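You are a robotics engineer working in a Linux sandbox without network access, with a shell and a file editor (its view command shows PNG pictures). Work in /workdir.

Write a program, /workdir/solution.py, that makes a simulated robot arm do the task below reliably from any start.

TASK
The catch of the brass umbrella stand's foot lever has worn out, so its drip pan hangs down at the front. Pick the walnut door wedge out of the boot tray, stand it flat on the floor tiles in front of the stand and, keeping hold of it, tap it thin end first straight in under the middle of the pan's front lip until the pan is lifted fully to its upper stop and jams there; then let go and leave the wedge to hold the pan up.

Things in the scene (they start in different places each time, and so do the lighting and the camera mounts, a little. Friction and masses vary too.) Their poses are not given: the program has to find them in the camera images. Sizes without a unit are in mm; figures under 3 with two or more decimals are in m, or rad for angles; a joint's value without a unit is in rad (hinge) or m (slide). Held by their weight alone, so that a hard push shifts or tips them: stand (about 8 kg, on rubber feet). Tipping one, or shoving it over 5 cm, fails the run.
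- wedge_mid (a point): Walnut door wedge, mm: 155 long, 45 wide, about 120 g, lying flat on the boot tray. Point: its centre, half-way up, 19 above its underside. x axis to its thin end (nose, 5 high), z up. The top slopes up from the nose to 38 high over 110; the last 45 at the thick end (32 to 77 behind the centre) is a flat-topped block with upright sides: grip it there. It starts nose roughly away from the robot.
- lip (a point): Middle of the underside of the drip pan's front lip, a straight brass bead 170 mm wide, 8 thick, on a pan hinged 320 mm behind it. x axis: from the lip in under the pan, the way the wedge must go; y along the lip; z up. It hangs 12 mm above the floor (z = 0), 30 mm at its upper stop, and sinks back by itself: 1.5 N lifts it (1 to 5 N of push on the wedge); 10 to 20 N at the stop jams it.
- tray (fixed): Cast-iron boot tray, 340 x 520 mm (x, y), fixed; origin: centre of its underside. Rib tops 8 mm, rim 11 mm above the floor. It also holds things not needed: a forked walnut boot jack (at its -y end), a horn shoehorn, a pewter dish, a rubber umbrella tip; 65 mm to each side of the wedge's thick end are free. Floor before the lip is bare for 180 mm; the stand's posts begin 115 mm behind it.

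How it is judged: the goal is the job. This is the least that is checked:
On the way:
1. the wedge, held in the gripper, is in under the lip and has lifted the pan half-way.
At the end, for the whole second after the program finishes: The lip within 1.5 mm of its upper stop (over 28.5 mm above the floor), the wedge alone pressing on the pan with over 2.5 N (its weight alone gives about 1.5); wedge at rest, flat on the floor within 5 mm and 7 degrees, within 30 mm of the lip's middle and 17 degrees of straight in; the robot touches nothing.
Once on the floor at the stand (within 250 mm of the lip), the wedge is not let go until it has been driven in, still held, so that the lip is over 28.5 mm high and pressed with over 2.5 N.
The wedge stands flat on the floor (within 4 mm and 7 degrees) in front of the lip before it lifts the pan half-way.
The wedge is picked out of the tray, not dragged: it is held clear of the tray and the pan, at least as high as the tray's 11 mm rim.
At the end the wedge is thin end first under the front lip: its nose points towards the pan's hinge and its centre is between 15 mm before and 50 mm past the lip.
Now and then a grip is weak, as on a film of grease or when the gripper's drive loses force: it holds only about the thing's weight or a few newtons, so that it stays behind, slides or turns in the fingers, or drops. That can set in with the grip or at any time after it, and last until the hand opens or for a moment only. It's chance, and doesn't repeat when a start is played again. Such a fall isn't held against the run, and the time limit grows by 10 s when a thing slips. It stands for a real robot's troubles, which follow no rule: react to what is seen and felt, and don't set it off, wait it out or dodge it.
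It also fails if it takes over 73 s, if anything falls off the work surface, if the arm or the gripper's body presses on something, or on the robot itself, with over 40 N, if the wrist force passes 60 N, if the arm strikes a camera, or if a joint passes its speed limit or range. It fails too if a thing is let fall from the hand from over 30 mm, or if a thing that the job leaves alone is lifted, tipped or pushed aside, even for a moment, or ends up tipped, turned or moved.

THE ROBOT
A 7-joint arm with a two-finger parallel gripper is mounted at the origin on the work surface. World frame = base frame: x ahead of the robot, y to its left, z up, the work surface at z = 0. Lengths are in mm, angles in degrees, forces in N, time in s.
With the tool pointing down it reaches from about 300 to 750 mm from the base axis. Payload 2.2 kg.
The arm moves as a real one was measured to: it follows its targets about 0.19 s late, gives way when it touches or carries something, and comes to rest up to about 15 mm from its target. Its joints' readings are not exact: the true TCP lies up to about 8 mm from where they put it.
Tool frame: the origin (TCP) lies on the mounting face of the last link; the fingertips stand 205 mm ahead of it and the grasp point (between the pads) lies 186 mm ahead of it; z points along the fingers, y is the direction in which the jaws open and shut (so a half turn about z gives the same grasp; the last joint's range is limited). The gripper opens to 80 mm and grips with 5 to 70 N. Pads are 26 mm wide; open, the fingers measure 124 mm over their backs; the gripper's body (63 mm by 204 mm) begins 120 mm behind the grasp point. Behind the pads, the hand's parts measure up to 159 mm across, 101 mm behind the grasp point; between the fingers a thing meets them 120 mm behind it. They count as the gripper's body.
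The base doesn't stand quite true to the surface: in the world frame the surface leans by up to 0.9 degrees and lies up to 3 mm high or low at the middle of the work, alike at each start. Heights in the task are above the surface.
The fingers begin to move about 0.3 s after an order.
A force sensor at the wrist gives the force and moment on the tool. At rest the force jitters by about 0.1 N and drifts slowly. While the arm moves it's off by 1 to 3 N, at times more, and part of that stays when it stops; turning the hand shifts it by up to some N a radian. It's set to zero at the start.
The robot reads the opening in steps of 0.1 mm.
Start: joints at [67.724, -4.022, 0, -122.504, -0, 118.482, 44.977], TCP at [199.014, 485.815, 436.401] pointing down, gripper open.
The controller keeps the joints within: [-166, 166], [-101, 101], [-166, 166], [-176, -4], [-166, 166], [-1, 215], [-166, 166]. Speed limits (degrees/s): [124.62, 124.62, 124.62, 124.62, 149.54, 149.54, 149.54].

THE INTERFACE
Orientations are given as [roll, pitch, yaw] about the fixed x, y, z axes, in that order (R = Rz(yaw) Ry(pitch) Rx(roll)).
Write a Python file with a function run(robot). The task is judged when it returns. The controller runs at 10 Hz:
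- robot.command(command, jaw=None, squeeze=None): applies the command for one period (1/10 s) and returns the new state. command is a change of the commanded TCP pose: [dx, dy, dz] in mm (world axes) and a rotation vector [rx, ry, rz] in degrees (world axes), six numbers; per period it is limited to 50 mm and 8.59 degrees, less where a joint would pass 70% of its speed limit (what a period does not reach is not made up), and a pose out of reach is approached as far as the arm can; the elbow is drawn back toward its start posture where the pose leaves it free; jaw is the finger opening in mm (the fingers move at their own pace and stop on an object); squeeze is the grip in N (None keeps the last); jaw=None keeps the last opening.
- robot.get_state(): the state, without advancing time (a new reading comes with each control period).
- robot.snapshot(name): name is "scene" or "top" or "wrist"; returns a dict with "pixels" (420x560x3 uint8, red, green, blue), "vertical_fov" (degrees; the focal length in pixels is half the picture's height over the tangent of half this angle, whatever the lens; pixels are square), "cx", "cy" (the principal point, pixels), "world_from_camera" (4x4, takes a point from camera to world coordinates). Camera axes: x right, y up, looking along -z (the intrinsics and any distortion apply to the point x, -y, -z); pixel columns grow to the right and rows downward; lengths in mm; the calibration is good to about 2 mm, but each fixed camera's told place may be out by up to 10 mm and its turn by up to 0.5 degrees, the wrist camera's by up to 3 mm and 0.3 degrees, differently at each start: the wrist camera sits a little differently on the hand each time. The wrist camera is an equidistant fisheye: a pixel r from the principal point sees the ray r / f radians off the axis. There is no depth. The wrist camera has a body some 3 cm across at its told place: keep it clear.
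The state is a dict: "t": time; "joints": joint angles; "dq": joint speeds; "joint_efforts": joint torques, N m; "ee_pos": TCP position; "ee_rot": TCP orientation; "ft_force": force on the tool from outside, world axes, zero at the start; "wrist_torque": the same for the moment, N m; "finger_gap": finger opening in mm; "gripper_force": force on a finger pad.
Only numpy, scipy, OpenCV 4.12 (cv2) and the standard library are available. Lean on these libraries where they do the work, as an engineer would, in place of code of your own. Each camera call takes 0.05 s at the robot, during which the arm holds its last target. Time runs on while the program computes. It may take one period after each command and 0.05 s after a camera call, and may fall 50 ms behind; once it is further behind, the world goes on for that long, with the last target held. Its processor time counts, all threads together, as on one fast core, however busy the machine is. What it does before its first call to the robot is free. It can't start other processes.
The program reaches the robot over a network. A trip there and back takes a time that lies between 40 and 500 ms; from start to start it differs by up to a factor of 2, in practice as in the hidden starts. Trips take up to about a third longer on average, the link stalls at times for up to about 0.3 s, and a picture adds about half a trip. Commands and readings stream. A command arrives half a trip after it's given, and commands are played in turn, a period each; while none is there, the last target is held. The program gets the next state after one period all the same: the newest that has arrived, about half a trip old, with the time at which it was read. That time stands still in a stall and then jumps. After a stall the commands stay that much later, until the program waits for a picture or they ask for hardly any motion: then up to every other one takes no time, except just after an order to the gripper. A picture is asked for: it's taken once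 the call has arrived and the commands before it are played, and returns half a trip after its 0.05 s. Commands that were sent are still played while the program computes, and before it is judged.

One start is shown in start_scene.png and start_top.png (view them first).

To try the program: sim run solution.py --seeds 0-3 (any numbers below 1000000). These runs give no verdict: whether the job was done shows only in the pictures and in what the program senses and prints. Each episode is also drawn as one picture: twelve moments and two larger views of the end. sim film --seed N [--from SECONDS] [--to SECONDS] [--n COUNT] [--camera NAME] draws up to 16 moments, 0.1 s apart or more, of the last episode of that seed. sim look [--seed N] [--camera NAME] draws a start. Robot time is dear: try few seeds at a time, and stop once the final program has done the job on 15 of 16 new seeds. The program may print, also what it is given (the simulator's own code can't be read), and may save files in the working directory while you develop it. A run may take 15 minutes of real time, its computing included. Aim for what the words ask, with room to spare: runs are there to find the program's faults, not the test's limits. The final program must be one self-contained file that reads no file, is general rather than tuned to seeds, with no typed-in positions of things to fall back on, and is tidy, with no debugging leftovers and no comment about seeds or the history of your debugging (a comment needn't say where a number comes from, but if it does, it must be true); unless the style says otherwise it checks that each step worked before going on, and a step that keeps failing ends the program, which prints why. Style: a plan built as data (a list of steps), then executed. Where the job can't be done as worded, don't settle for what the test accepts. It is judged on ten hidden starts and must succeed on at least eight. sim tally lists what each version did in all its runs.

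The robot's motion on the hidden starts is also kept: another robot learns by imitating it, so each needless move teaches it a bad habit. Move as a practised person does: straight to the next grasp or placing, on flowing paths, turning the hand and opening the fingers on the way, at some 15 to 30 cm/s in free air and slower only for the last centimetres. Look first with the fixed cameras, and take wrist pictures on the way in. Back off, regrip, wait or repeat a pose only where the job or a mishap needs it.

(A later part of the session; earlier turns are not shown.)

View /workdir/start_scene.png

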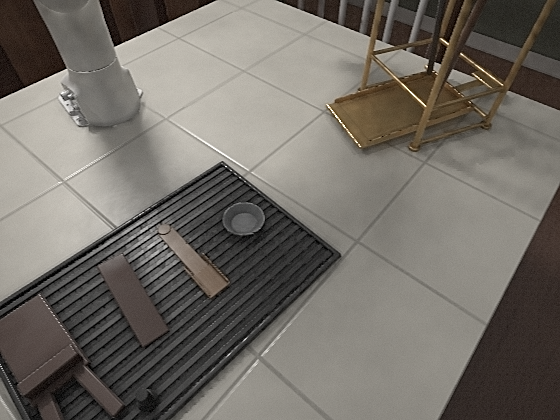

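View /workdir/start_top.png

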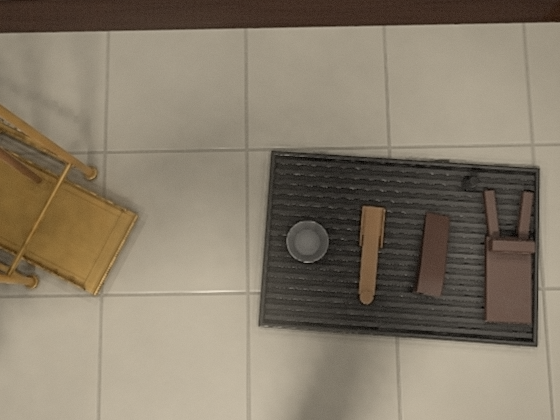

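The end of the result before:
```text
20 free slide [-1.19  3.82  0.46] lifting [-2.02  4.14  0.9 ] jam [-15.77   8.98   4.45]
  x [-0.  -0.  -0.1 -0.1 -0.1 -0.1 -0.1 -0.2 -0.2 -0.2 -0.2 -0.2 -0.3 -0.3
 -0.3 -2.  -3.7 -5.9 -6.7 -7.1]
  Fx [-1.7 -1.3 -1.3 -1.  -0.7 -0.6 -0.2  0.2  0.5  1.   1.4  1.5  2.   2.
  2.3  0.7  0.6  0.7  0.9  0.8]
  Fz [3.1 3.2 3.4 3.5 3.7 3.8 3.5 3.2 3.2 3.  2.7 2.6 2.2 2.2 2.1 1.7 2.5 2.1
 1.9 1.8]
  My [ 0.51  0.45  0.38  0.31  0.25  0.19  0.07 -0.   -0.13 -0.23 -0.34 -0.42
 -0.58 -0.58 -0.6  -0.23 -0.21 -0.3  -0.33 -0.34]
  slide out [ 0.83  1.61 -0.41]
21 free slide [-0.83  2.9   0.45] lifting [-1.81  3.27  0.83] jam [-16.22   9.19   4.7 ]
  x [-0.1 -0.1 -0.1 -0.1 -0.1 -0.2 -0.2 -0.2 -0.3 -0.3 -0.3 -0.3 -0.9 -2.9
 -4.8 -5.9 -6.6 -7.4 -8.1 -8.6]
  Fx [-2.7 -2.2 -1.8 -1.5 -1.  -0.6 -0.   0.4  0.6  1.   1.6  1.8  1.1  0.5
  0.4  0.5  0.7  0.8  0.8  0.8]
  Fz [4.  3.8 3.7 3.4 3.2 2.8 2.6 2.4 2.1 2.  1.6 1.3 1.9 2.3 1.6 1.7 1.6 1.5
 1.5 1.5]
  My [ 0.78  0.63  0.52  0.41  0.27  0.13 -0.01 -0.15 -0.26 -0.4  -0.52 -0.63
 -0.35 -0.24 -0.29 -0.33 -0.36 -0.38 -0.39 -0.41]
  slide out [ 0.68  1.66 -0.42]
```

```bash
cd /workdir; sed -n '72,105p;200,800p' solution.py; python3 - <<'E'
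import pickle,numpy as np
from scipy.spatial.transform import Rotation as Rot
ev=pickle.load(open('data/r21.pkl','rb')); S=[e[-1] for e in ev]
t=np.array([s['t'] for s in S]); g=np.array([s['ee_pos']+Rot.from_euler('xyz',s['ee_rot'],degrees=True).apply([0,0,186]) for s in S])
T=np.arange(0,20,0.25); G=np.array([np.interp(T,t,c) for c in g.T]).T
print((np.linalg.norm(np.diff(G,axis=0),axis=1)/0.25).round().astype(int))
c=np.array([e[1] for e in ev if e[0]=='c']); print(np.linalg.norm(c[:,:3],axis=1).max(),np.linalg.norm(c[:,3:],axis=1).max())
E
```

```text
    return np.array([(x, y, z) for x, z in profile for y in (-width / 2, width / 2)])


HALF_LENGTH, WIDTH, HALF_HEIGHT, SLOPE = 77.5, 45, 19, 0.3
WEDGE = prism([(-77.5, -19), (77.5, -19), (77.5, -14), (-32.5, 19), (-77.5, 19)], WIDTH)
BEAD = [(4 * np.cos(a), 4 + 4 * np.sin(a)) for a in np.radians(np.arange(90, 271, 45))]
PAN = prism(BEAD + [(100, 6), (100, 18)], 170)       # front of the pan with its side walls, in the lip's frame
APRON = prism(BEAD + [(25, 3), (25, 7)], 170)        # the flat strip ahead of the walls
POSTS = [(123, -115, 0), (123, 115, 0)]              # the stand's front posts, in the lip's frame
RIB_HEIGHT, LIP_LOW, LIP_HIGH = 8, 12, 30

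# Depths: how far the wedge's centre is past the lip.
START_DEPTH = -95                                    # nose just clear of the bead
STOP_DEPTH = 5                                       # the slope holds the lip at its upper stop
STAND_ZONE = 250                                     # no letting go this near the lip until the pan is up

HAND = Pose((0, 0, 186), turn("x", 180))             # the hand in the tool's frame
GRIP = Pose((-51, 0, 11))                            # the hand in the wedge's frame: fingertips clear of the floor
HOVER, POST_CLEARANCE = 70, 185
OPEN = 75
FIRM, LIGHT = 60, 6
FIRM_GAP = 43                                        # the opening read when the wedge is held firmly and squarely
JAM_PUSH = 13
GIVE = 2.4                                           # how far the hand gives way per newton of push
PERIOD = 0.1
MAX_FAILURES = 4


class Mishap(Exception):
    """A step did not work; remedy is a key of REMEDIES, or None if nothing can be done."""

    def __init__(self, remedy, why):
        super().__init__(why)
        self.remedy = remedy
        falls = profiles[:, :-4] - profiles[:, 4:]
        found = falls.max(1) > 1.4
        edges = pixels + normals * steps[falls.argmax(1) + 2, None]
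        q = least_squares(lambda v: np.r_[miss(v)[found], v], q, loss="soft_l1", f_scale=0.7, max_nfev=7).x
    return place(q), np.sum(found & (abs(miss(q)) < 2)) / (keep.sum() if visible else len(keep))


def best(fits, least, enough=np.inf):
    """The best-fitting pose, or None if none scores least; one that scores enough ends the search."""
    winner = None
    for pose, score in fits:
        if score >= least:
            winner, least = pose, score
        if score >= enough:
            break
    return winner


def wedge_patches(view, yaw):
    """Level poses of the wedge-sized walnut patches within reach, x axis within 90 degrees of yaw."""
    z = RIB_HEIGHT + HALF_HEIGHT
    places = []
    for threshold in (5, 3, 8):
        for outline in view.blobs(view.walnut > threshold, 5, 400, z):
            (x, y), (a, b), angle = cv2.minAreaRect(outline)
            new = all(np.hypot(x - u, y - v) > 6 for u, v in places)
            if new and 120 < max(a, b) < 205 and 28 < min(a, b) < 95 and 280 < np.hypot(x, y) < 820:
                places.append((x, y))
                yield Pose((x, y, z), turn("z", yaw + wrap(angle + 90 * (b > a) - yaw, 180)))


def find_wedge(views, yaw):
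    """For each view, where it puts the most wedge-like thing of all; None if it does not show it."""
    fits = [[fit(view, view.walnut, WEDGE, patch, (20, 20, 0, 0, 0, 15)) for patch in wedge_patches(view, yaw)]
            for view in views]
    wedge = best(sum(fits, []), 0.77)
    return [wedge and best([f for f in seen if np.linalg.norm(f[0].pos - wedge.pos) < 45], 0.7) for seen in fits]


def find_fallen_wedge(view, guess):
    """The wedge in a wrist picture: lying flat either way round, or else propped up or on its side."""
    patches = [Pose(guess.pos, turn("z", guess.yaw)), *wedge_patches(view, guess.yaw)][:4]

    def fits(ways, spread):
        return (fit(view, view.walnut, WEDGE, patch * Pose(rot=turn("xz", way)), spread)
                for way in ways for patch in patches)

    return (best(fits([(0, 0), (0, 180)], (20, 20, 8, 0, 0, 10)), 0.93, enough=0.96)
            or best(fits([(0, 0), (90, 0), (-90, 0)], (20, 10, 10, 4, 6, 6)), 0.72, enough=0.9))


def fit_lip(view, guess):
    if view.fisheye:
        return fit(view, view.brass, APRON, guess, (15, 15, 2, 0, 0, 5), lambda p: p[:, 0] < 18)
    return fit(view, view.brass, PAN, guess, (20, 20, 0, 0, 0, 15), lambda p: p[:, 0] < 70)


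def find_lip(view):
    """The lip is the brass edge of the right length with bare floor before it and round both its ends."""
    brass = view.brass > 0.06 * view.light
    around = [(x, y, 0) for x in (-25, 10, 40) for y in (-115, 115)] + [(-25, 0, 0), (-80, 0, 0)]
    fits = []
    for outline in view.blobs(brass, 9, 1500, LIP_LOW + 4):
        corners = cv2.approxPolyDP(outline, 9, True)[:, 0]
        inward = 90 * np.sign(cv2.contourArea(outline, oriented=True))
        for a, b in zip(corners, np.roll(corners, -1, axis=0)):
            if 125 < np.linalg.norm(b - a) < 205:
                lip, score = fit_lip(view, Pose((*(a + b) / 2, LIP_LOW), turn("z", heading(b - a) + inward)))
                pixels = view.project(lip.apply(around))
                if view.shows(pixels).all() and not read(brass.astype(np.uint8), pixels[None]).any():
                    fits.append((lip, score))
    return best(fits, 0.7)


# -------------------------------------------------------------------------------------------- motion

class Arm:
    """Streams hand poses to the robot and keeps track of the commanded one."""

    ACCELERATION, BRAKING_TIME, TURN_RATE = 500, 0.3, 65

    def __init__(self, robot):
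        self.robot = robot
        self.state = robot.get_state()
        self.target = self.hand

    @property
    def hand(self):
        return Pose(self.state["ee_pos"], turn("xyz", self.state["ee_rot"])) * HAND

    @property
    def force(self):
        return np.array(self.state["ft_force"])

    @property
    def gap(self):
        return self.state["finger_gap"]

    @property
    def limp(self):
        """The fingers press far less than the firm grip that was ordered."""
        return self.state["gripper_force"] < FIRM / 2

    def send(self, pose=None, jaw=None, squeeze=None):
        """One control period; without a pose the target is held."""
        pose = pose or self.target
        old, new = self.target * HAND.inv(), pose * HAND.inv()
        change = np.r_[new.pos - old.pos, (new.rot * old.rot.inv()).as_rotvec(degrees=True)]
        self.state = self.robot.command(change, jaw=jaw, squeeze=squeeze)
        self.target = pose

    def wait_for(self, condition, seconds):
        for _ in range(round(seconds / PERIOD)):
            if condition():
                return True
            self.send()
        return condition()

    def catch_up(self):
        """Hold the target until the lagging hand is about there."""
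        self.wait_for(lambda: np.linalg.norm(self.target.pos - self.hand.pos) < 8, 0.7)

    def glide(self, goal, via=(), speed=270, enter=15, leave=30, watch=None):
        """Follow a Bezier curve with the control points via, easing from and to the speeds enter and leave.

        watch is called every period and ends the move early by returning true.
        """
        start = self.target
        path = BPoly(np.array([start.pos, *via, goal.pos])[:, None], [0, 1])(np.linspace(0, 1, 200))
        way = np.r_[0, np.cumsum(np.linalg.norm(np.diff(path, axis=0), axis=1) + 1e-6)]
        ramps = np.minimum(np.sqrt(enter ** 2 + 2 * self.ACCELERATION * way),
                           leave + (way[-1] - way) / self.BRAKING_TIME)
        angle = np.degrees((goal.rot * start.rot.inv()).magnitude())
        speed = min(speed, way[-1] * self.TURN_RATE / max(angle, 0.1))
        times = cumulative_trapezoid(1 / np.minimum(speed, ramps), way, initial=0)
        count = int(np.ceil(times[-1] / PERIOD))
        rotation = Slerp([0, 1], Rotation.concatenate([start.rot, goal.rot]))
        for time in np.linspace(0, times[-1], count + 1)[1:]:
            self.send(Pose([np.interp(time, times, c) for c in path.T],
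                           rotation(np.interp(time, times, way / way[-1]))))
            if watch and watch():
                return

    def relax(self):
        """Take the load off the springy arm, so that it stays put when the fingers open."""
        self.glide(self.hand, speed=80, leave=60)

    def open(self, jaw):
        self.send(jaw=jaw)
        if not self.wait_for(lambda: self.gap > WIDTH + 8, 2.5):
            raise Mishap(None, "the fingers do not open")


# --------------------------------------------------------------------------------- what the job knows

class Job:
    def __init__(self, robot):
        self.robot = robot
        self.arm = Arm(robot)
        self.wedge = None       # where the wedge was last seen
        self.lip = None         # where the lip is when it hangs down
        self.held = None        # the wedge in the hand's frame
        self.mount = None       # the hand in the wrist camera's frame
        self.picked = None      # where the wedge lay when it was gripped
        self.tare = None        # wrist force with the wedge held in the air
        self.paired = False     # wedge and lip come from the same cameras, and so share their error
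        self.tumbled = False    # the wedge may lie any way up

    def look(self, camera):
        view = View(self.robot, camera)
        self.arm.state = self.robot.get_state()
        return view

    def at_depth(self, depth, side=0):
        """The wedge standing on the floor, pointing straight in."""
        return self.lip * Pose((depth, side, HALF_HEIGHT - LIP_LOW))

    def depth(self, wedge):
        return (self.lip.inv() * wedge).pos[0]

    @property
    def under_pan(self):
        depth, side, _ = (self.lip.inv() * self.wedge).pos
        return depth > -HALF_LENGTH and abs(side) < 100

    @property
    def thrust(self):
        """The force with which the hand pushes the wedge in."""
        return (self.tare - self.arm.force) @ self.lip.axis(0)

    def check_grip(self):
        if self.arm.gap < WIDTH - 9:
            raise Mishap("dropped", "the wedge is no longer between the fingers")

    def see_hold(self, view):
        """Find the wedge between the fingers; returns whether it still sits as it did."""
        hand = view.pose * self.mount
        expected = hand * self.held

        def beside_pads(points):
            return (points[:, 0] > -22) | (abs(points[:, 1]) < 19)

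        guesses = [hand * Pose(rot=turn("y", droop)) * self.held for droop in (0, 15, 30, 50, -15)]
        self.wedge = best((fit(view, view.walnut, WEDGE, guess, (10, 3, 10, 0, 10, 2), beside_pads)
                           for guess in guesses), 0.5, enough=0.88)
        if self.wedge is None:
            self.wedge = expected
            if self.arm.limp:
                raise Mishap("dropped", "the wedge is neither seen nor felt between the fingers")
            return False
        self.held = hand.inv() * self.wedge
        ends = [(HALF_LENGTH, 0, -14), (-HALF_LENGTH, 0, HALF_HEIGHT)]
        rows = (view.project(self.wedge.apply(ends)) - view.project(expected.apply(ends)))[:, 1]
        return abs(rows).max() < 8

    def check_hold(self, view, remedy):
        self.check_grip()
        if not self.see_hold(view):
            raise Mishap(remedy, "the wedge moved in the fingers")
        if self.arm.limp:
            raise Mishap(remedy, "the grip has lost its force")

    def see_depth(self, view, expected):
        """Find the lip and the wedge's thick end, which may be further out than expected; returns the depth."""
        travel = LIP_HIGH - LIP_LOW
        lip = best((fit_lip(view, self.lip.raised(h)) for h in (travel, travel / 3)), 0.6, enough=0.96)
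        if lip is None:
            raise Mishap(None, "the lip is not to be seen")
        self.lip = Pose((*lip.pos[:2], self.lip.pos[2]), lip.rot)
        in_hand = (view.pose * self.mount).inv()
        closed = self.arm.gap < WIDTH + 5

        def fit_thick_end(wedge):
            def uncovered(points):
                at_pads = (abs((in_hand * wedge).apply(points)[:, 0] + 4) < 22) & (abs(points[:, 1]) > 19)
                return (points[:, 0] < -self.depth(wedge) - 9) & ~(at_pads & closed)

            for _ in range(2):   # the lip rests on the slope, which ties the wedge's height to its depth
                lip_height = np.clip(LIP_HIGH + SLOPE * (self.depth(wedge) - STOP_DEPTH), LIP_LOW, LIP_HIGH)
                wedge.pos[2] = lip.pos[2] - lip_height + HALF_HEIGHT
                wedge, score = fit(view, view.walnut, WEDGE, wedge, (15, 5, 0, 0, 0, 2), uncovered)
            return wedge, score

        wedge = best((fit_thick_end(expected * Pose((-out, 0, 0))) for out in (0, 15, 30, 45, 60)), 0.5, enough=0.85)
        if wedge is None:
            raise Mishap(None, "the wedge is not to be seen at the lip")
        self.wedge = wedge
        return self.depth(wedge)


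# --------------------------------------------------------------------------------------------- steps

def survey(job):
    """Find the wedge and the lip with the fixed cameras."""
    views = [job.look("top"), job.look("scene")]
    wedges = find_wedge(views, yaw=0)
    lip = find_lip(views[0]) or find_lip(views[1])
    if lip is None or not any(wedges):
        raise Mishap("not found", f"the {'wedge' if lip else 'lip'} is not to be seen")
    lips = [best([fit_lip(view, lip)], 0.6) for view in views]
    pairs = [pair for pair in zip(wedges, lips) if all(pair)]
    job.paired = bool(pairs)
    job.wedge, job.lip = map(mean_pose, zip(*pairs)) if pairs else (wedges[0] or wedges[1], lip)


def reach(job):
    """Swing to above the wedge's thick end, giving the stand's posts room."""
    start, goal = job.arm.target.pos, (job.wedge * GRIP).raised(HOVER)
    line = (goal.pos - start) * (1, 1, 0)
    via = []
    for post in job.lip.apply(POSTS):
        share = (post - start) @ line / (line @ line + 1e-6)
        away = (start + share * line - post) * (1, 1, 0)
        lack = POST_CLEARANCE - np.linalg.norm(away)
        if 0 < share < 1 and lack > 0:
            via.append(start + share * line + 2.5 * lack * away / np.linalg.norm(away))
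    via.append(goal.raised(min(90, np.linalg.norm(line) / 5)).pos)
    job.arm.glide(goal, via, leave=20)


def sight_wedge(job):
    """Find the wedge precisely with the wrist camera."""
    view = job.look("wrist")
    if job.tumbled:
        wedge = find_fallen_wedge(view, job.wedge)
    else:
        spread = (20, 20, 8, 0, 0, 10)
        fits = [fit(view, view.walnut, WEDGE, job.wedge, spread)]
        if fits[0][1] < 0.85:
            fits += [fit(view, view.walnut, WEDGE, patch, spread) for patch in wedge_patches(view, job.wedge.yaw)]
        wedge = best(fits, 0.6)
    if wedge is None:
        raise Mishap("dropped", "the wedge is not below the hand")
    if job.paired:
        job.lip = Pose((wedge.pos - job.wedge.pos) * (1, 1, 0.5)) * job.lip
    job.wedge, job.paired = wedge, False
    if wedge.tilt > 30:
        raise Mishap(None, "the wedge has fallen over")
    offset = job.arm.target.inv() * wedge * GRIP
    if np.linalg.norm(offset.pos[:2]) > 40 or abs(offset.yaw) > 20:
        raise Mishap("elsewhere", "the wedge lies off to one side")


def straddle(job):
    """Bring the open fingers to either side of the thick end."""
    arm, goal = job.arm, job.wedge * GRIP
    free = arm.force

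    def check_free():
        if np.linalg.norm(arm.force - free) > 8:
            raise Mishap("missed", "the fingers met something on their way to the wedge")

    def arrived():
        check_free()
        return np.all(abs((goal.inv() * arm.hand).pos) < (6, 8, 4.5))

    arm.glide(goal, [goal.raised(0.7 * (arm.target.pos[2] - goal.pos[2])).pos], speed=130, enter=50, watch=check_free)
    for _ in range(3):
        if arm.wait_for(arrived, 1.2):
            return
        arm.glide(Pose(0.8 * (goal.pos - arm.hand.pos)) * arm.target)
    raise Mishap("missed", "the hand does not come to the wedge")


def grip(job):
    """Close the fingers; while they are under way, note how the wedge sits between them."""
    arm = job.arm
    arm.send(jaw=0, squeeze=FIRM)
    if not job.under_pan:
        view = job.look("wrist")
        job.mount = job.mount or view.pose.inv() * arm.hand
        job.wedge = best([fit(view, view.walnut, WEDGE, job.wedge, (6, 6, 4, 0, 0, 4))], 0.6) or job.wedge
    arm.wait_for(lambda: not arm.limp or arm.gap < WIDTH + 1, 2.5)
    if not arm.wait_for(lambda: not arm.limp, 0.6):
        raise Mishap("slipped at the stop" if job.under_pan else "weak from the start", "the fingers do not press")
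    if abs(arm.gap - WIDTH) > 5:
        raise Mishap("missed", f"the fingers closed to {arm.gap:.0f} mm, not on the wedge")
    job.held, job.picked = arm.hand.inv() * job.wedge, job.wedge


def lift(job):
    """Lift the wedge clear and see that it came along unmoved."""
    arm = job.arm
    arm.glide(arm.target.raised(HOVER), speed=200, leave=100, watch=lambda: arm.limp)
    job.check_hold(job.look("wrist"), "slipped at the pick")


def carry(job):
    """Carry the wedge to above its place, nose a little up so that the wrist camera sees the lip."""
    arm = job.arm
    goal = job.at_depth(START_DEPTH).raised(HOVER) * GRIP * Pose(rot=turn("y", -5))
    arm.glide(goal, [arm.target.raised(15).pos, goal.raised(20).pos], enter=60, leave=20, watch=job.check_grip)
    view = job.look("wrist")
    job.lip = best([fit_lip(view, job.lip)], 0.7) or job.lip
    job.check_hold(view, "slipped on the way")
    if job.tumbled and arm.gap > FIRM_GAP + 0.7:
        raise Mishap("slipped on the way", "the wedge is gripped askew, by its edges")


def set_down(job):
    """Stand the wedge on the floor before the lip, feeling for the floor over the last centimetre."""
    arm = job.arm
    goal = job.at_depth(START_DEPTH) * Pose(-job.held.pos * (1, 0, 1))
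    forces = []

    def in_the_air():
        job.check_grip()
        forces.append(arm.force)
        if arm.limp:
            job.check_hold(job.look("wrist"), "slipped on the way")

    arm.glide(goal.raised(5), speed=130, enter=40, leave=15, watch=in_the_air)
    job.tare = np.median(forces, axis=0)
    while not (arm.force[2] - job.tare[2] > 2 and arm.hand.pos[2] < goal.pos[2] + 12):
        job.check_grip()
        if arm.target.pos[2] < goal.pos[2] - 30:
            job.check_hold(job.look("wrist"), "slipped on the way")
            raise Mishap(None, "the floor is not felt where it should be")
        arm.send(arm.target.raised(-1.5))


def push(job, floor, stroke):
    """Slide the wedge in along the floor until it jams, the grip gives, or the stroke is used up.

    The arm is a spring, so the push comes from how far the target leads the hand. The target runs
    on past the stop by most of the lead that a jam takes, then creeps until the push is felt.
    """
    arm, ahead = job.arm, job.lip.axis(0)
    line = job.at_depth(0) * Pose(-job.held.pos * (1, 0, 1))
    line.pos[2] = floor
    end = min((arm.hand.pos - line.pos) @ ahead + stroke, STOP_DEPTH + 14)
    height, was_limp = arm.hand.pos[2], arm.limp
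    aim, load, jammed = (arm.target.pos - line.pos) @ ahead, job.thrust, 0
    for period in range(90):
        job.check_grip()
        depth = (arm.hand.pos - line.pos) @ ahead
        jammed = jammed + 1 if job.thrust > JAM_PUSH else 0
        if jammed >= 2 or depth > end or arm.hand.pos[2] < height - 3 or (arm.limp and not was_limp):
            return
        pace = np.clip(0.35 * (STOP_DEPTH + GIVE * JAM_PUSH - aim), 1.2, min(2 + 2 * period, 6))
        limit = min(depth + GIVE * 20, end + 10 + GIVE * max(job.thrust, 2))
        aim += np.clip(limit - aim, 0, pace)
        load += 0.5 * (job.thrust - load)
        # Lean on the floor a little, and turn the nose up by as much as the push turns it down.
        arm.send(line * Pose((aim, 0, -8), turn("y", -0.18 * np.clip(load - 3, 0, 15))))


def drive_in(job):
    """Push the wedge home and, still pushing, see that it is deep enough to hold the lip at its stop."""
    arm = job.arm
    floor, stroke = arm.hand.pos[2], np.inf
    for _ in range(7):
        push(job, floor, stroke)
        view = job.look("wrist")
        hand = view.pose * job.mount
        depth = job.see_depth(view, Pose(hand.apply(job.held.pos), turn("z", hand.yaw)))
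        job.held = hand.inv() * job.wedge
        home = depth > STOP_DEPTH - 3
        report = f"depth {depth:.1f} mm, push {job.thrust:.1f} N"
        if job.thrust > 10:
            if not home:
                raise Mishap("short of the stop", f"the wedge sticks too early: {report}")
            print("jammed:", report)
            return
        if job.held.pos[0] < -GRIP.pos[0] - 12 or (depth > STOP_DEPTH - 0.5 and arm.limp):
            raise Mishap("slipped at the stop" if home else "short of the stop", f"the grip gives way: {report}")
        stroke = 25
    raise Mishap("short of the stop", f"the wedge does not jam: {report}")


def let_go(job):
    """Open the fingers, with no load on the arm."""
    job.arm.relax()
    job.arm.open(OPEN)


def withdraw(job):
    """Take the hand up and away, and see that the wedge stays."""
    arm = job.arm
    arm.glide(arm.target * Pose((-20, 0, HOVER)), [arm.target.apply((-5, 0, HOVER / 2))], speed=200)
    depth = job.see_depth(job.look("wrist"), job.wedge)
    if depth < STOP_DEPTH - 3:
        raise Mishap("came loose", f"the wedge came back to a depth of {depth:.1f} mm")
    seat = job.lip.inv() * job.wedge
    print(f"done: the wedge's centre is {depth:.1f} mm past the lip, {seat.pos[1]:.1f} mm off its middle "
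          f"and {seat.yaw:.1f} degrees off straight")


# ------------------------------------------------------------------------------- steps after a mishap

def rise(job):
    """Open the empty hand and bring it up clear of the wedge."""
    arm = job.arm
    arm.open(OPEN)
    clear = (job.at_depth(0) * GRIP).pos[2] + RIB_HEIGHT + HOVER
    if arm.target.pos[2] < clear - 15:
        arm.glide(arm.target.raised(clear - arm.target.pos[2]), speed=200)
    arm.catch_up()


def search(job):
    """Find the wedge again; if the arm hides it, draw the hand back and look once more."""
    arm, yaw = job.arm, job.arm.hand.yaw
    job.tumbled = True
    likely = mean_pose([job.wedge, arm.hand])
    for retreat in (None, Pose((-80, 0, 90))):
        if retreat:
            arm.glide(Pose(arm.target.pos, turn("z", yaw)) * retreat)
        wedge = find_fallen_wedge(job.look("wrist"), likely)
        if wedge is None:
            wedge = next(filter(None, find_wedge([job.look("top"), job.look("scene")], likely.yaw)), None)
        if wedge:
            job.wedge = Pose(wedge.pos, turn("z", wedge.yaw))
            return
    raise Mishap(None, "the wedge is nowhere to be seen")


def lay_down(job, height):
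    """Lower the wedge onto its nose, then let it turn in a light grip until its centre is at this height."""
    arm = job.arm
    arm.catch_up()
    job.check_grip()
    free = arm.force[2]

    def bears():
        job.check_grip()
        return arm.force[2] - free > 6

    nose = (arm.hand * job.held).apply((HALF_LENGTH, 0, -HALF_HEIGHT))
    flat = Pose((*nose[:2], height), turn("z", arm.hand.yaw)) * Pose((-HALF_LENGTH, 0, 0))
    x, _, z = job.held.inv().pos
    if (arm.hand * job.held).tilt > 6:
        arm.glide(arm.target.raised(min(height - HALF_HEIGHT - nose[2], 0)), speed=100, watch=bears)
        arm.send(jaw=0, squeeze=LIGHT)
    arm.glide(flat * Pose((x, 0, max(z, 6) - 2)), speed=80, leave=20, watch=bears)
    arm.catch_up()
    job.wedge = flat


def put_back(job):
    """Lay the wedge down where it was picked up."""
    lay_down(job, job.picked.pos[2])


def back_out(job):
    """Draw the wedge out from under the lip."""
    arm = job.arm
    way = min(START_DEPTH - 5 - job.depth(job.wedge), 0) * job.lip.axis(0)
    arm.glide(Pose(arm.hand.pos + way, job.lip.rot), speed=100, watch=job.check_grip)
    arm.catch_up()
    job.see_hold(job.look("wrist"))
    if job.under_pan:
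        raise Mishap("slipped at the stop", "the wedge sits too tight to be drawn out")


def put_aside(job):
    """Lay the wedge down on the floor beside the stand, outside the zone in which it must not be let go."""
    arm = job.arm
    side = -np.sign(job.lip.pos @ job.lip.axis(1))
    spots = [job.at_depth(depth, side * np.sqrt((STAND_ZONE + 30) ** 2 - depth ** 2)) for depth in (-100, -60, -20)]
    spot = next((s for s in spots if np.linalg.norm((s * GRIP).pos[:2]) > 340), spots[-1])
    goal = spot * Pose((job.held.inv().pos[0], 0, 0))
    clearance = (arm.hand * job.held).apply(WEDGE)[:, 2].min() - (spot.pos[2] - HALF_HEIGHT)
    goal.pos[2] = arm.hand.pos[2] - max(clearance - 25, 0)
    across = job.lip.axis(1)
    corner = arm.target.pos + across * ((goal.pos - arm.target.pos) @ across) - 10 * job.lip.axis(0)
    arm.glide(goal, [corner], speed=180, watch=job.check_grip)
    job.see_hold(job.look("wrist"))
    lay_down(job, spot.pos[2])


# ---------------------------------------------------------------------------------------------- plan

FINISH = [drive_in, let_go, withdraw]
FETCH = [reach, sight_wedge, straddle, grip, lift, carry, set_down]
PLAN = [survey, *FETCH, *FINISH]

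REMEDIES = {
    "not found": PLAN,
    "missed": [rise, search, *FETCH, *FINISH],
    "dropped": [rise, search, *FETCH, *FINISH],
    "elsewhere": [*FETCH, *FINISH],
    "weak from the start": [let_go, grip, lift, carry, set_down, *FINISH],
    "slipped at the pick": [put_back, let_go, *FETCH, *FINISH],
    "slipped on the way": [put_aside, let_go, *FETCH, *FINISH],
    "short of the stop": [back_out, put_aside, let_go, *FETCH, *FINISH],
    "slipped at the stop": [let_go, straddle, grip, *FINISH],
    "came loose": [straddle, grip, *FINISH],
}


def run(robot):
    job, steps, failures = Job(robot), list(PLAN), Counter()
    while steps:
        step = steps.pop(0)
        try:
            step(job)
        except Mishap as mishap:
            failures[step] += 1
            if mishap.remedy is None or failures[step] >= MAX_FAILURES:
                print(f"giving up at {step.__name__}: {mishap}")
                job.arm.catch_up()
                job.arm.relax()
                return
            print(f"{step.__name__} failed: {mishap}")
            steps = list(REMEDIES[mishap.remedy])
[  0   0   0   6  31 146 263 275 267 266 263 255 254 266 253 223 116  54
  23  20  91  94  39   6   2   4   3   3  36 151  88  36 167 267 271 258
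 228 108  42  17   4  38 103  73  27  14  12   4   5  33  68  61  55  60
  60  59  22   3   1   0   0   1   1   0   1   1   1   6   3  64 131  64
  18   4   0   0   0   0   0]
26.464187048815717 4.592108849328133
```

```bash
cd /workdir; PYTHONPATH=dev python3 - <<'E'
from ed import *
sub('''    arm.glide(arm.target.raised(HOVER), speed=200, leave=100, watch=lambda: arm.limp)
    job.check_hold(job.look("wrist"), "slipped at the pick")
''','''    if job.under_pan:
        raise Mishap("caught at the lip", "the wedge lies with its nose past the lip")
    top = arm.target.raised(HOVER)
    while arm.target.pos[2] < top.pos[2] - 1:
        arm.glide(top, speed=200, leave=100, watch=lambda: arm.limp)
        job.check_hold(job.look("wrist"), "slipped at the pick")
''',
'''        if job.thrust > 10:
''','''        slid = job.held.inv().pos[0] - GRIP.pos[0]
        if job.thrust > 10 and slid < 24:    # any further, and the fingers might be pushing on the lip
''',
'if job.held.pos[0] < -GRIP.pos[0] - 12 or (depth > STOP_DEPTH - 0.5 and arm.limp):','if slid > 12:',
'''    "slipped at the pick": [''','''    "caught at the lip": [back_out, lift, carry, set_down, *FINISH],
    "slipped at the pick": [''',
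'self.tare = None        #','self.tare = (0, 0, 0)   #',
'''    def open(self, jaw):
        self.send(jaw=jaw)''','''    def open(self):
        self.send(jaw=OPEN)''',
'job.arm.open(OPEN)','job.arm.open()','    arm.open(OPEN)','    arm.open()',
'''HOVER, POST_CLEARANCE = 70, 185
OPEN = 75
FIRM, LIGHT = 60, 6
''','''HOVER = 70                                           # height for carrying and for looking
POST_CLEARANCE = 185                                 # kept between the hand's axis and a post when swinging by
OPEN = 75                                            # finger opening for letting go
FIRM, LIGHT = 60, 6                                  # grips: to hold the wedge, and to let it turn
''','JAM_PUSH = 13\n','JAM_PUSH = 13                                        # the push ends once this is felt; it still grows by some 3 N\n',
'''        self.wedge = None       # where''','''        self.wedge = None       # where''')
E
python3 dev/lint.py; sim run solution.py --seeds 100-103
```

```text
undefined a
unused run
long []
seed 100: ran (33.88 s, 0.07 s of it while the program computed)
  peaks (forces smoothed over 0.04 s; joint_speed as a share of its limit): {'wrist_N': 19.65, 'joint_speed': 0.33}
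  printed:
    carry failed: the wedge moved in the fingers
    jammed: depth 6.3 mm, push 16.6 N
    done: the wedge's centre is 6.4 mm past the lip, -2.1 mm off its middle and 1.6 degrees off straight
seed 101: ran (18.95 s)
  peaks (forces smoothed over 0.04 s; joint_speed as a share of its limit): {'wrist_N': 16.69, 'joint_speed': 0.33}
  printed:
    jammed: depth 6.0 mm, push 14.9 N
    done: the wedge's centre is 6.0 mm past the lip, 0.4 mm off its middle and 1.7 degrees off straight
seed 102: ran (19.17 s, 0.07 s of it while the program computed)
  peaks (forces smoothed over 0.04 s; joint_speed as a share of its limit): {'wrist_N': 17.58, 'joint_speed': 0.34}
  printed:
    jammed: depth 6.1 mm, push 15.4 N
    done: the wedge's centre is 6.1 mm past the lip, -1.1 mm off its middle and 2.0 degrees off straight
seed 103: ran (22.42 s, 0.07 s of it while the program computed)
  peaks (forces smoothed over 0.04 s; joint_speed as a share of its limit): {'wrist_N': 17.38, 'joint_speed': 0.34}
  printed:
    jammed: depth 6.8 mm, push 15.3 N
    done: the wedge's centre is 6.9 mm past the lip, -2.5 mm off its middle and 0.8 degrees off straight
seed 100 drawn, picture: /workdir/pics/film_46_100.png
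seed 101 drawn, picture: /workdir/pics/film_46_101.png
seed 102 drawn, picture: /workdir/pics/film_46_102.png
seed 103 drawn, picture: /workdir/pics/film_46_103.png
4 run
```

```bash
cd /workdir; sim film --seed 100 --from 7.5 --to 16.3 --n 12 --camera scene | tee data/o.txt; cp $(awk '/picture/{print $NF}' data/o.txt) data/z.png; sim run solution.py --seeds 104-109
```

View /workdir/data/z.png

```text
picture: /workdir/pics/part_1_100.png
seed 104: ran (20.52 s, 0.07 s of it while the program computed)
  peaks (forces smoothed over 0.04 s; joint_speed as a share of its limit): {'wrist_N': 18.43, 'joint_speed': 0.28}
  printed:
    jammed: depth 5.9 mm, push 16.0 N
    done: the wedge's centre is 6.4 mm past the lip, -0.1 mm off its middle and 0.9 degrees off straight
seed 105: ran (19.52 s, 0.08 s of it while the program computed)
  peaks (forces smoothed over 0.04 s; joint_speed as a share of its limit): {'wrist_N': 18.05, 'joint_speed': 0.29}
  printed:
    jammed: depth 5.9 mm, push 15.5 N
    done: the wedge's centre is 6.0 mm past the lip, -1.2 mm off its middle and 2.2 degrees off straight
seed 106: ran (37.73 s, 0.15 s of it while the program computed)
  peaks (forces smoothed over 0.04 s; joint_speed as a share of its limit): {'wrist_N': 17.24, 'joint_speed': 0.36}
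  printed:
    lift failed: the grip has lost its force
    carry failed: the wedge moved in the fingers
    jammed: depth 5.2 mm, push 15.2 N
    done: the wedge's centre is 5.5 mm past the lip, -1.7 mm off its middle and 0.7 degrees off straight
seed 107: ran (20.71 s, 0.06 s of it while the program computed)
  peaks (forces smoothed over 0.04 s; joint_speed as a share of its limit): {'wrist_N': 17.11, 'joint_speed': 0.35}
  printed:
    jammed: depth 6.7 mm, push 15.0 N
    done: the wedge's centre is 6.6 mm past the lip, -0.9 mm off its middle and 0.6 degrees off straight
seed 108: ran (20.76 s, 0.07 s of it while the program computed)
  peaks (forces smoothed over 0.04 s; joint_speed as a share of its limit): {'wrist_N': 18.42, 'joint_speed': 0.29}
  printed:
    jammed: depth 6.2 mm, push 16.4 N
    done: the wedge's centre is 6.2 mm past the lip, -0.4 mm off its middle and 1.2 degrees off straight
seed 109: ran (20.64 s, 0.2 s of it while the program computed)
  peaks (forces smoothed over 0.04 s; joint_speed as a share of its limit): {'wrist_N': 18.45, 'joint_speed': 0.24}
  printed:
    jammed: depth 6.2 mm, push 16.3 N
    done: the wedge's centre is 6.1 mm past the lip, -3.3 mm off its middle and 1.9 degrees off straight
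seed 104 drawn, picture: /workdir/pics/film_52_104.png
seed 105 drawn, picture: /workdir/pics/film_52_105.png
seed 106 drawn, picture: /workdir/pics/film_52_106.png
seed 107 drawn, picture: /workdir/pics/film_52_107.png
seed 108 drawn, picture: /workdir/pics/film_52_108.png
seed 109 drawn, picture: /workdir/pics/film_52_109.png
6 run
```

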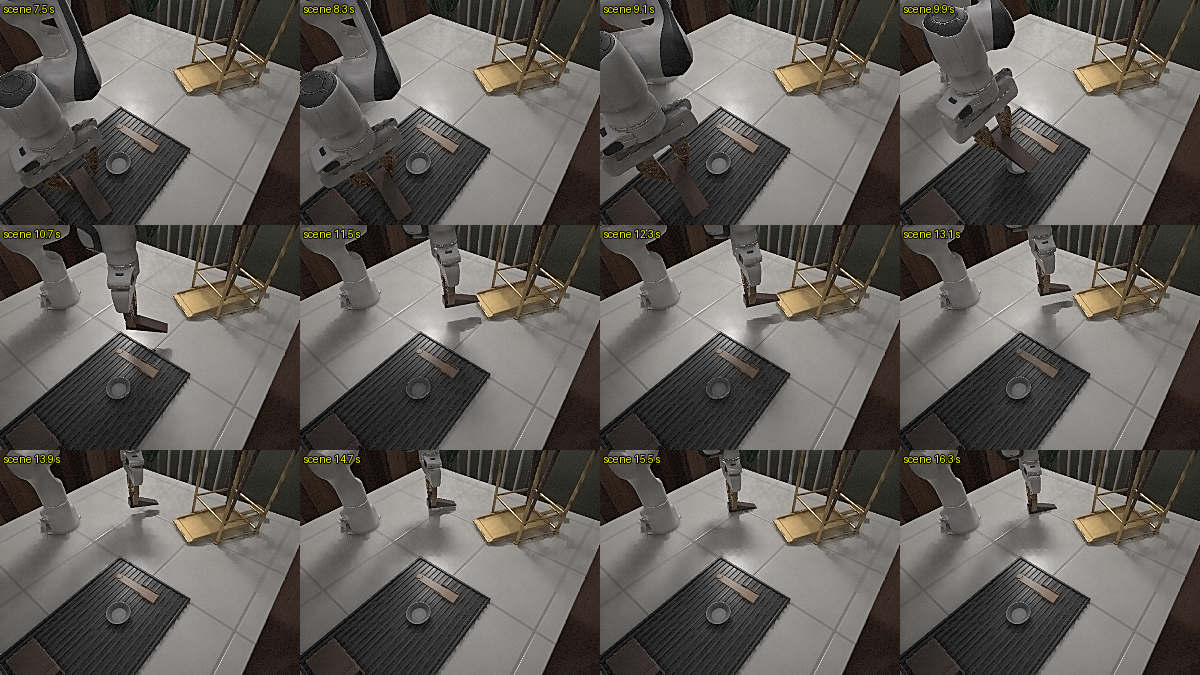

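```bash
cd /workdir; a=$(sim film --seed 100 --from 8.6 --to 12.1 --n 8 --camera wrist | awk '/picture/{print $NF}'); b=$(sim film --seed 106 --from 6.5 --to 19.7 --n 12 --camera wrist | awk '/picture/{print $NF}'); cp $a data/z.png; cp $b data/z2.png
```

View /workdir/data/z.png

View /workdir/data/z2.png

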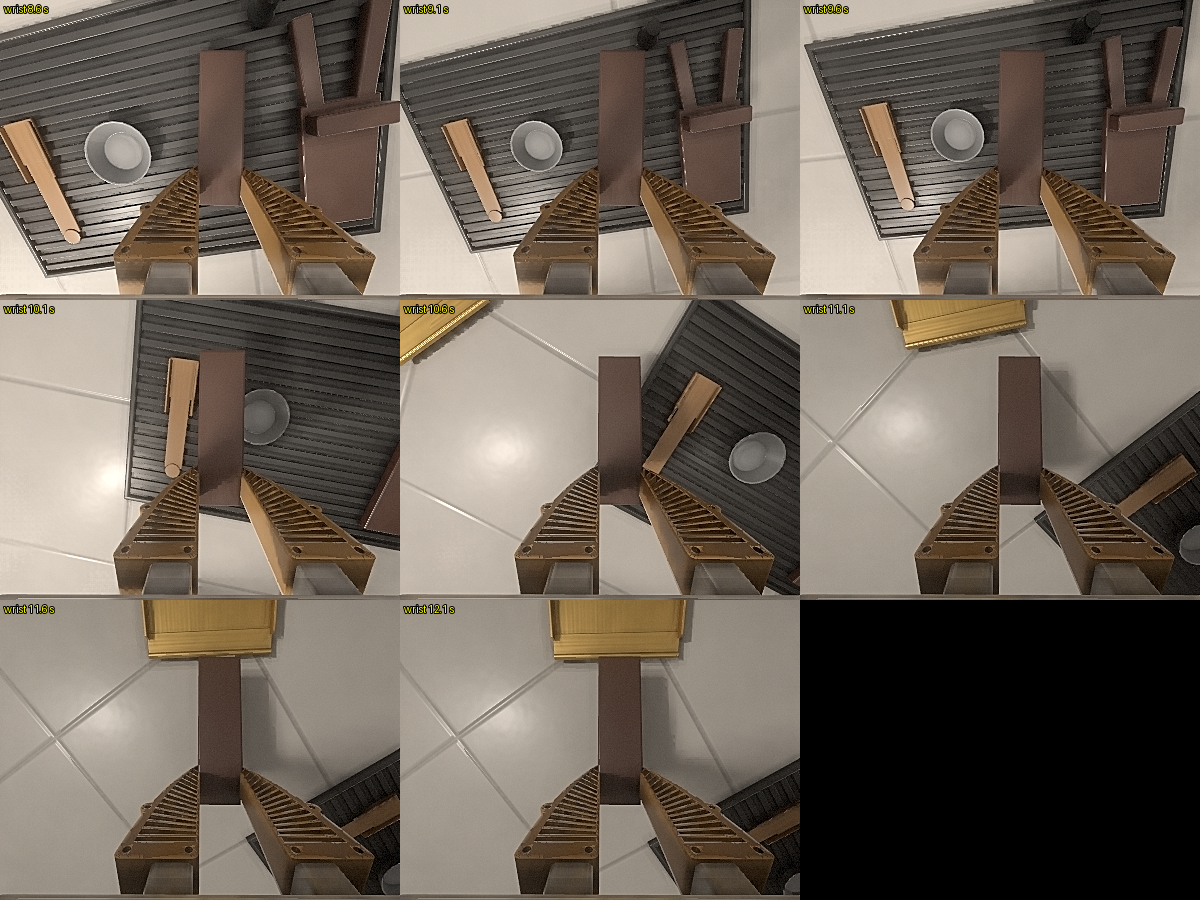

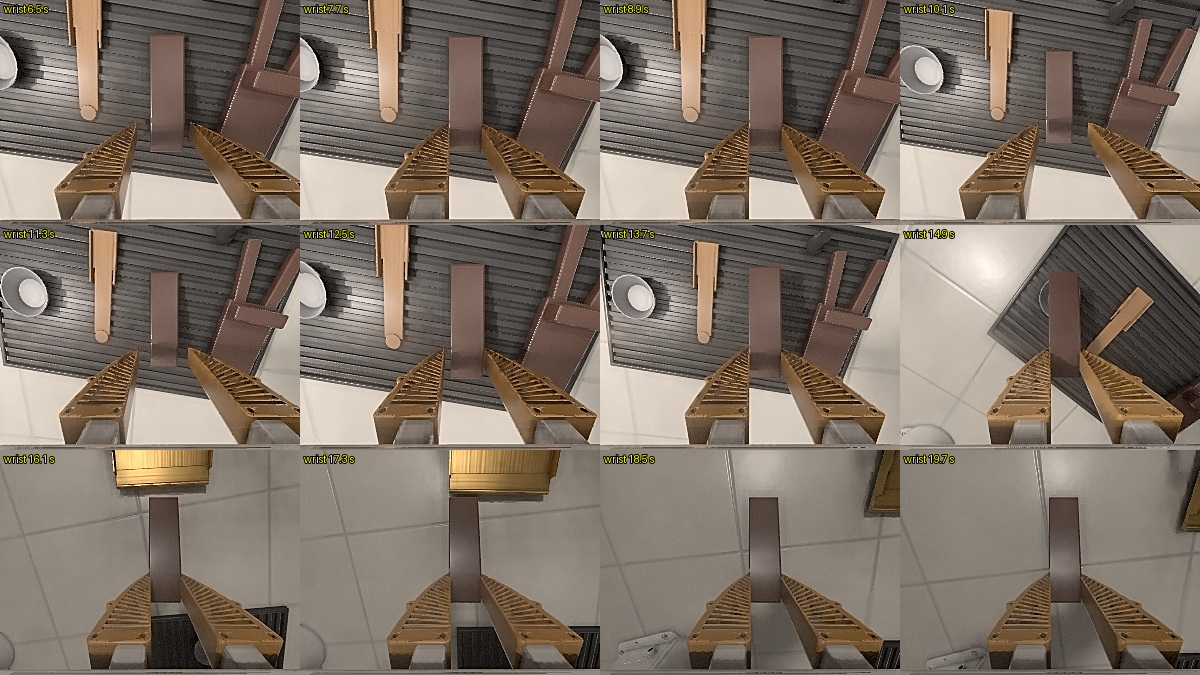

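```bash
cd /workdir; sim run solution.py --seeds 110-115; python3 - <<'E'
import cv2,glob,numpy as np
T=[]
for s in range(100,116):
    a=cv2.imread(sorted(glob.glob(f'pics/film_*_{s}.png'))[-1])
    T.append(np.hstack([a[:225,:300],a[450:675,900:1200],cv2.resize(a[675:,:600],(300,225))]))
cv2.imwrite('data/z.png',np.vstack([np.hstack(T[i:i+2]) for i in range(0,16,2)]))
E
sim tally | tail -8
```

View /workdir/data/z.png

```text
seed 110: ran (18.87 s, 0.08 s of it while the program computed)
  peaks (forces smoothed over 0.04 s; joint_speed as a share of its limit): {'wrist_N': 17.51, 'joint_speed': 0.27}
  printed:
    jammed: depth 6.3 mm, push 15.4 N
    done: the wedge's centre is 6.5 mm past the lip, -3.4 mm off its middle and 0.8 degrees off straight
seed 111: ran (26.68 s, 0.15 s of it while the program computed)
  peaks (forces smoothed over 0.04 s; joint_speed as a share of its limit): {'wrist_N': 17.58, 'joint_speed': 0.28}
  printed:
    lift failed: the wedge moved in the fingers
    jammed: depth 6.4 mm, push 15.0 N
    done: the wedge's centre is 6.5 mm past the lip, -0.5 mm off its middle and -0.0 degrees off straight
seed 112: ran (19.96 s, 0.09 s of it while the program computed)
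  peaks (forces smoothed over 0.04 s; joint_speed as a share of its limit): {'wrist_N': 17.15, 'joint_speed': 0.34}
  printed:
    jammed: depth 7.3 mm, push 14.5 N
    done: the wedge's centre is 7.0 mm past the lip, -1.5 mm off its middle and 1.5 degrees off straight
seed 113: ran (21.02 s)
  peaks (forces smoothed over 0.04 s; joint_speed as a share of its limit): {'wrist_N': 18.14, 'joint_speed': 0.32}
  printed:
    jammed: depth 6.0 mm, push 16.0 N
    done: the wedge's centre is 6.2 mm past the lip, -2.5 mm off its middle and 1.0 degrees off straight
seed 114: ran (20.89 s, 0.31 s of it while the program computed)
  peaks (forces smoothed over 0.04 s; joint_speed as a share of its limit): {'wrist_N': 17.22, 'joint_speed': 0.34}
  printed:
    jammed: depth 6.9 mm, push 14.9 N
    done: the wedge's centre is 6.4 mm past the lip, 3.7 mm off its middle and -0.4 degrees off straight
seed 115: ran (21.41 s, 0.07 s of it while the program computed)
  peaks (forces smoothed over 0.04 s; joint_speed as a share of its limit): {'wrist_N': 19.48, 'joint_speed': 0.29}
  printed:
    jammed: depth 7.9 mm, push 16.7 N
    done: the wedge's centre is 7.9 mm past the lip, -0.3 mm off its middle and 0.4 degrees off straight
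seed 110 drawn, picture: /workdir/pics/film_58_110.png
seed 111 drawn, picture: /workdir/pics/film_58_111.png
seed 112 drawn, picture: /workdir/pics/film_58_112.png
seed 113 drawn, picture: /workdir/pics/film_58_113.png
seed 114 drawn, picture: /workdir/pics/film_58_114.png
seed 115 drawn, picture: /workdir/pics/film_58_115.png
6 run
version 4, dev/logged.py: 2 runs, on seeds 2-3; peak wrist force 14 N, highest fall 0 mm, largest shift of a thing to be left alone 0 mm
version 5, dev/logged.py: 3 runs, on seeds 4-6; peak wrist force 20 N, highest fall 0 mm, largest shift of a thing to be left alone 0 mm
version 6, dev/logged.py: 4 runs, on seeds 7-10; peak wrist force 18 N, highest fall 53 mm, largest shift of a thing to be left alone 0 mm
version 7, dev/logged.py: 3 runs, on seeds 11-12,14; peak wrist force 19 N, highest fall 0 mm, largest shift of a thing to be left alone 0 mm
version 8, dev/logged.py: 4 runs, on seeds 1,12-13,15; peak wrist force 19 N, highest fall 11 mm, largest shift of a thing to be left alone 0 mm
version 9, dev/logged.py: 2 runs, on seeds 13,15; peak wrist force 19 N, highest fall 11 mm, largest shift of a thing to be left alone 2 mm
version 10, dev/logged.py: 2 runs, on seeds 20-21; peak wrist force 19 N, highest fall 0 mm, largest shift of a thing to be left alone 0 mm
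version 11, solution.py as it stands: 16 runs, on seeds 100-115; peak wrist force 20 N, highest fall 0 mm, largest shift of a thing to be left alone 0 mm
```

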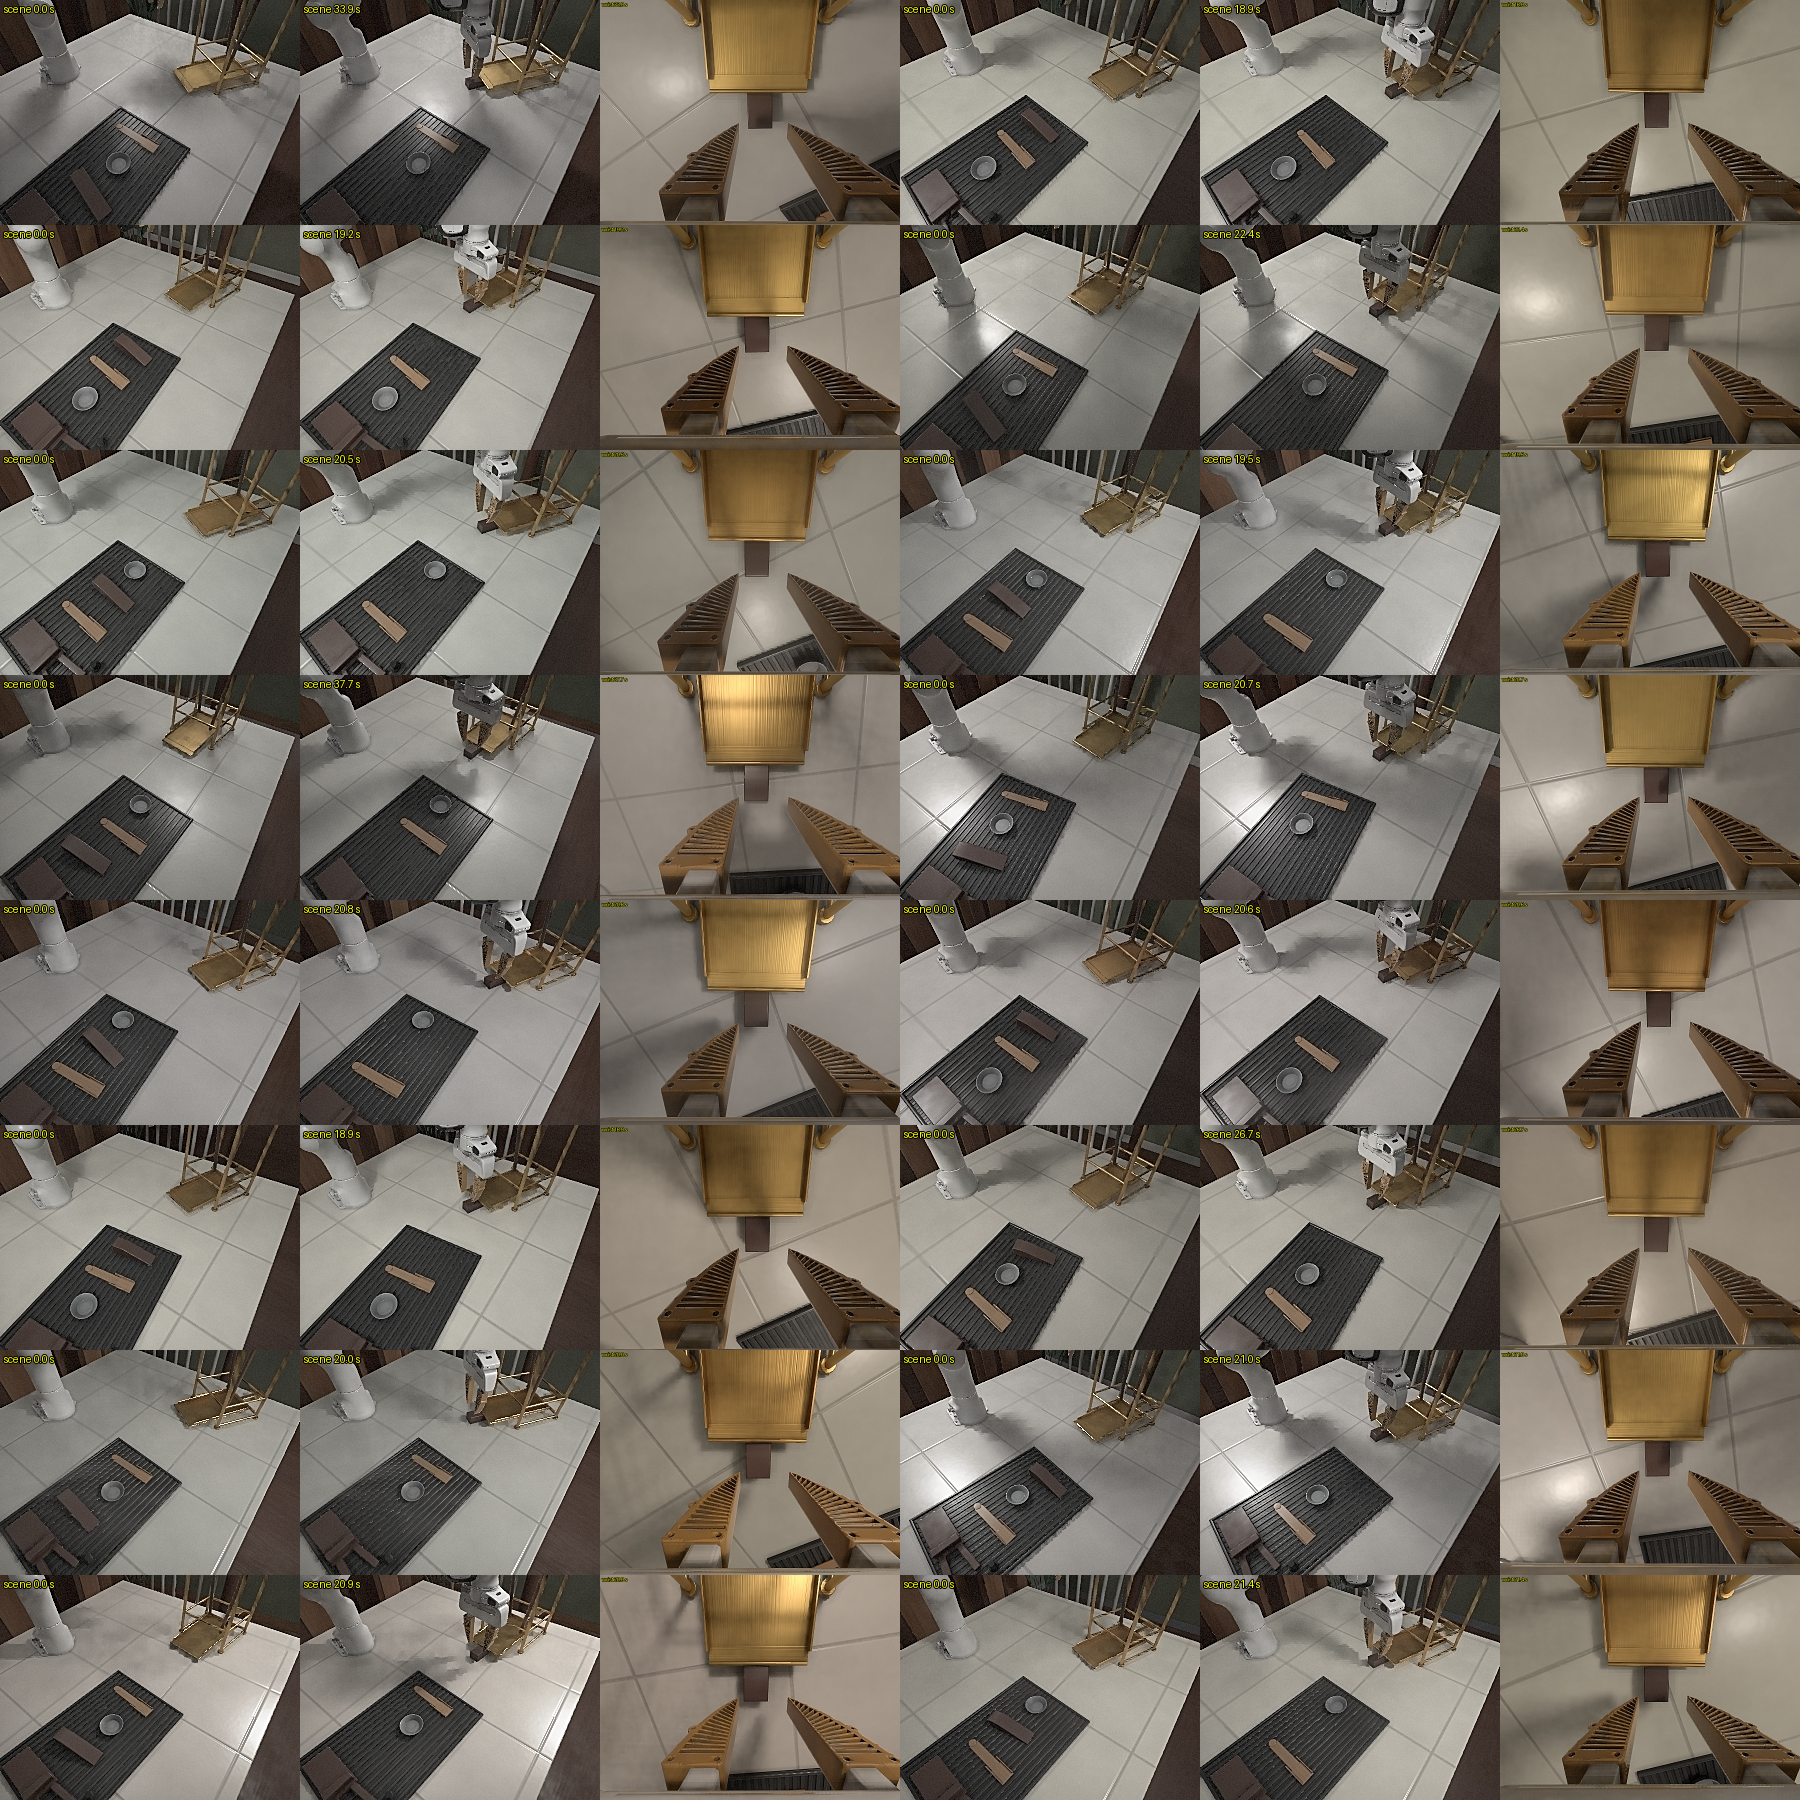

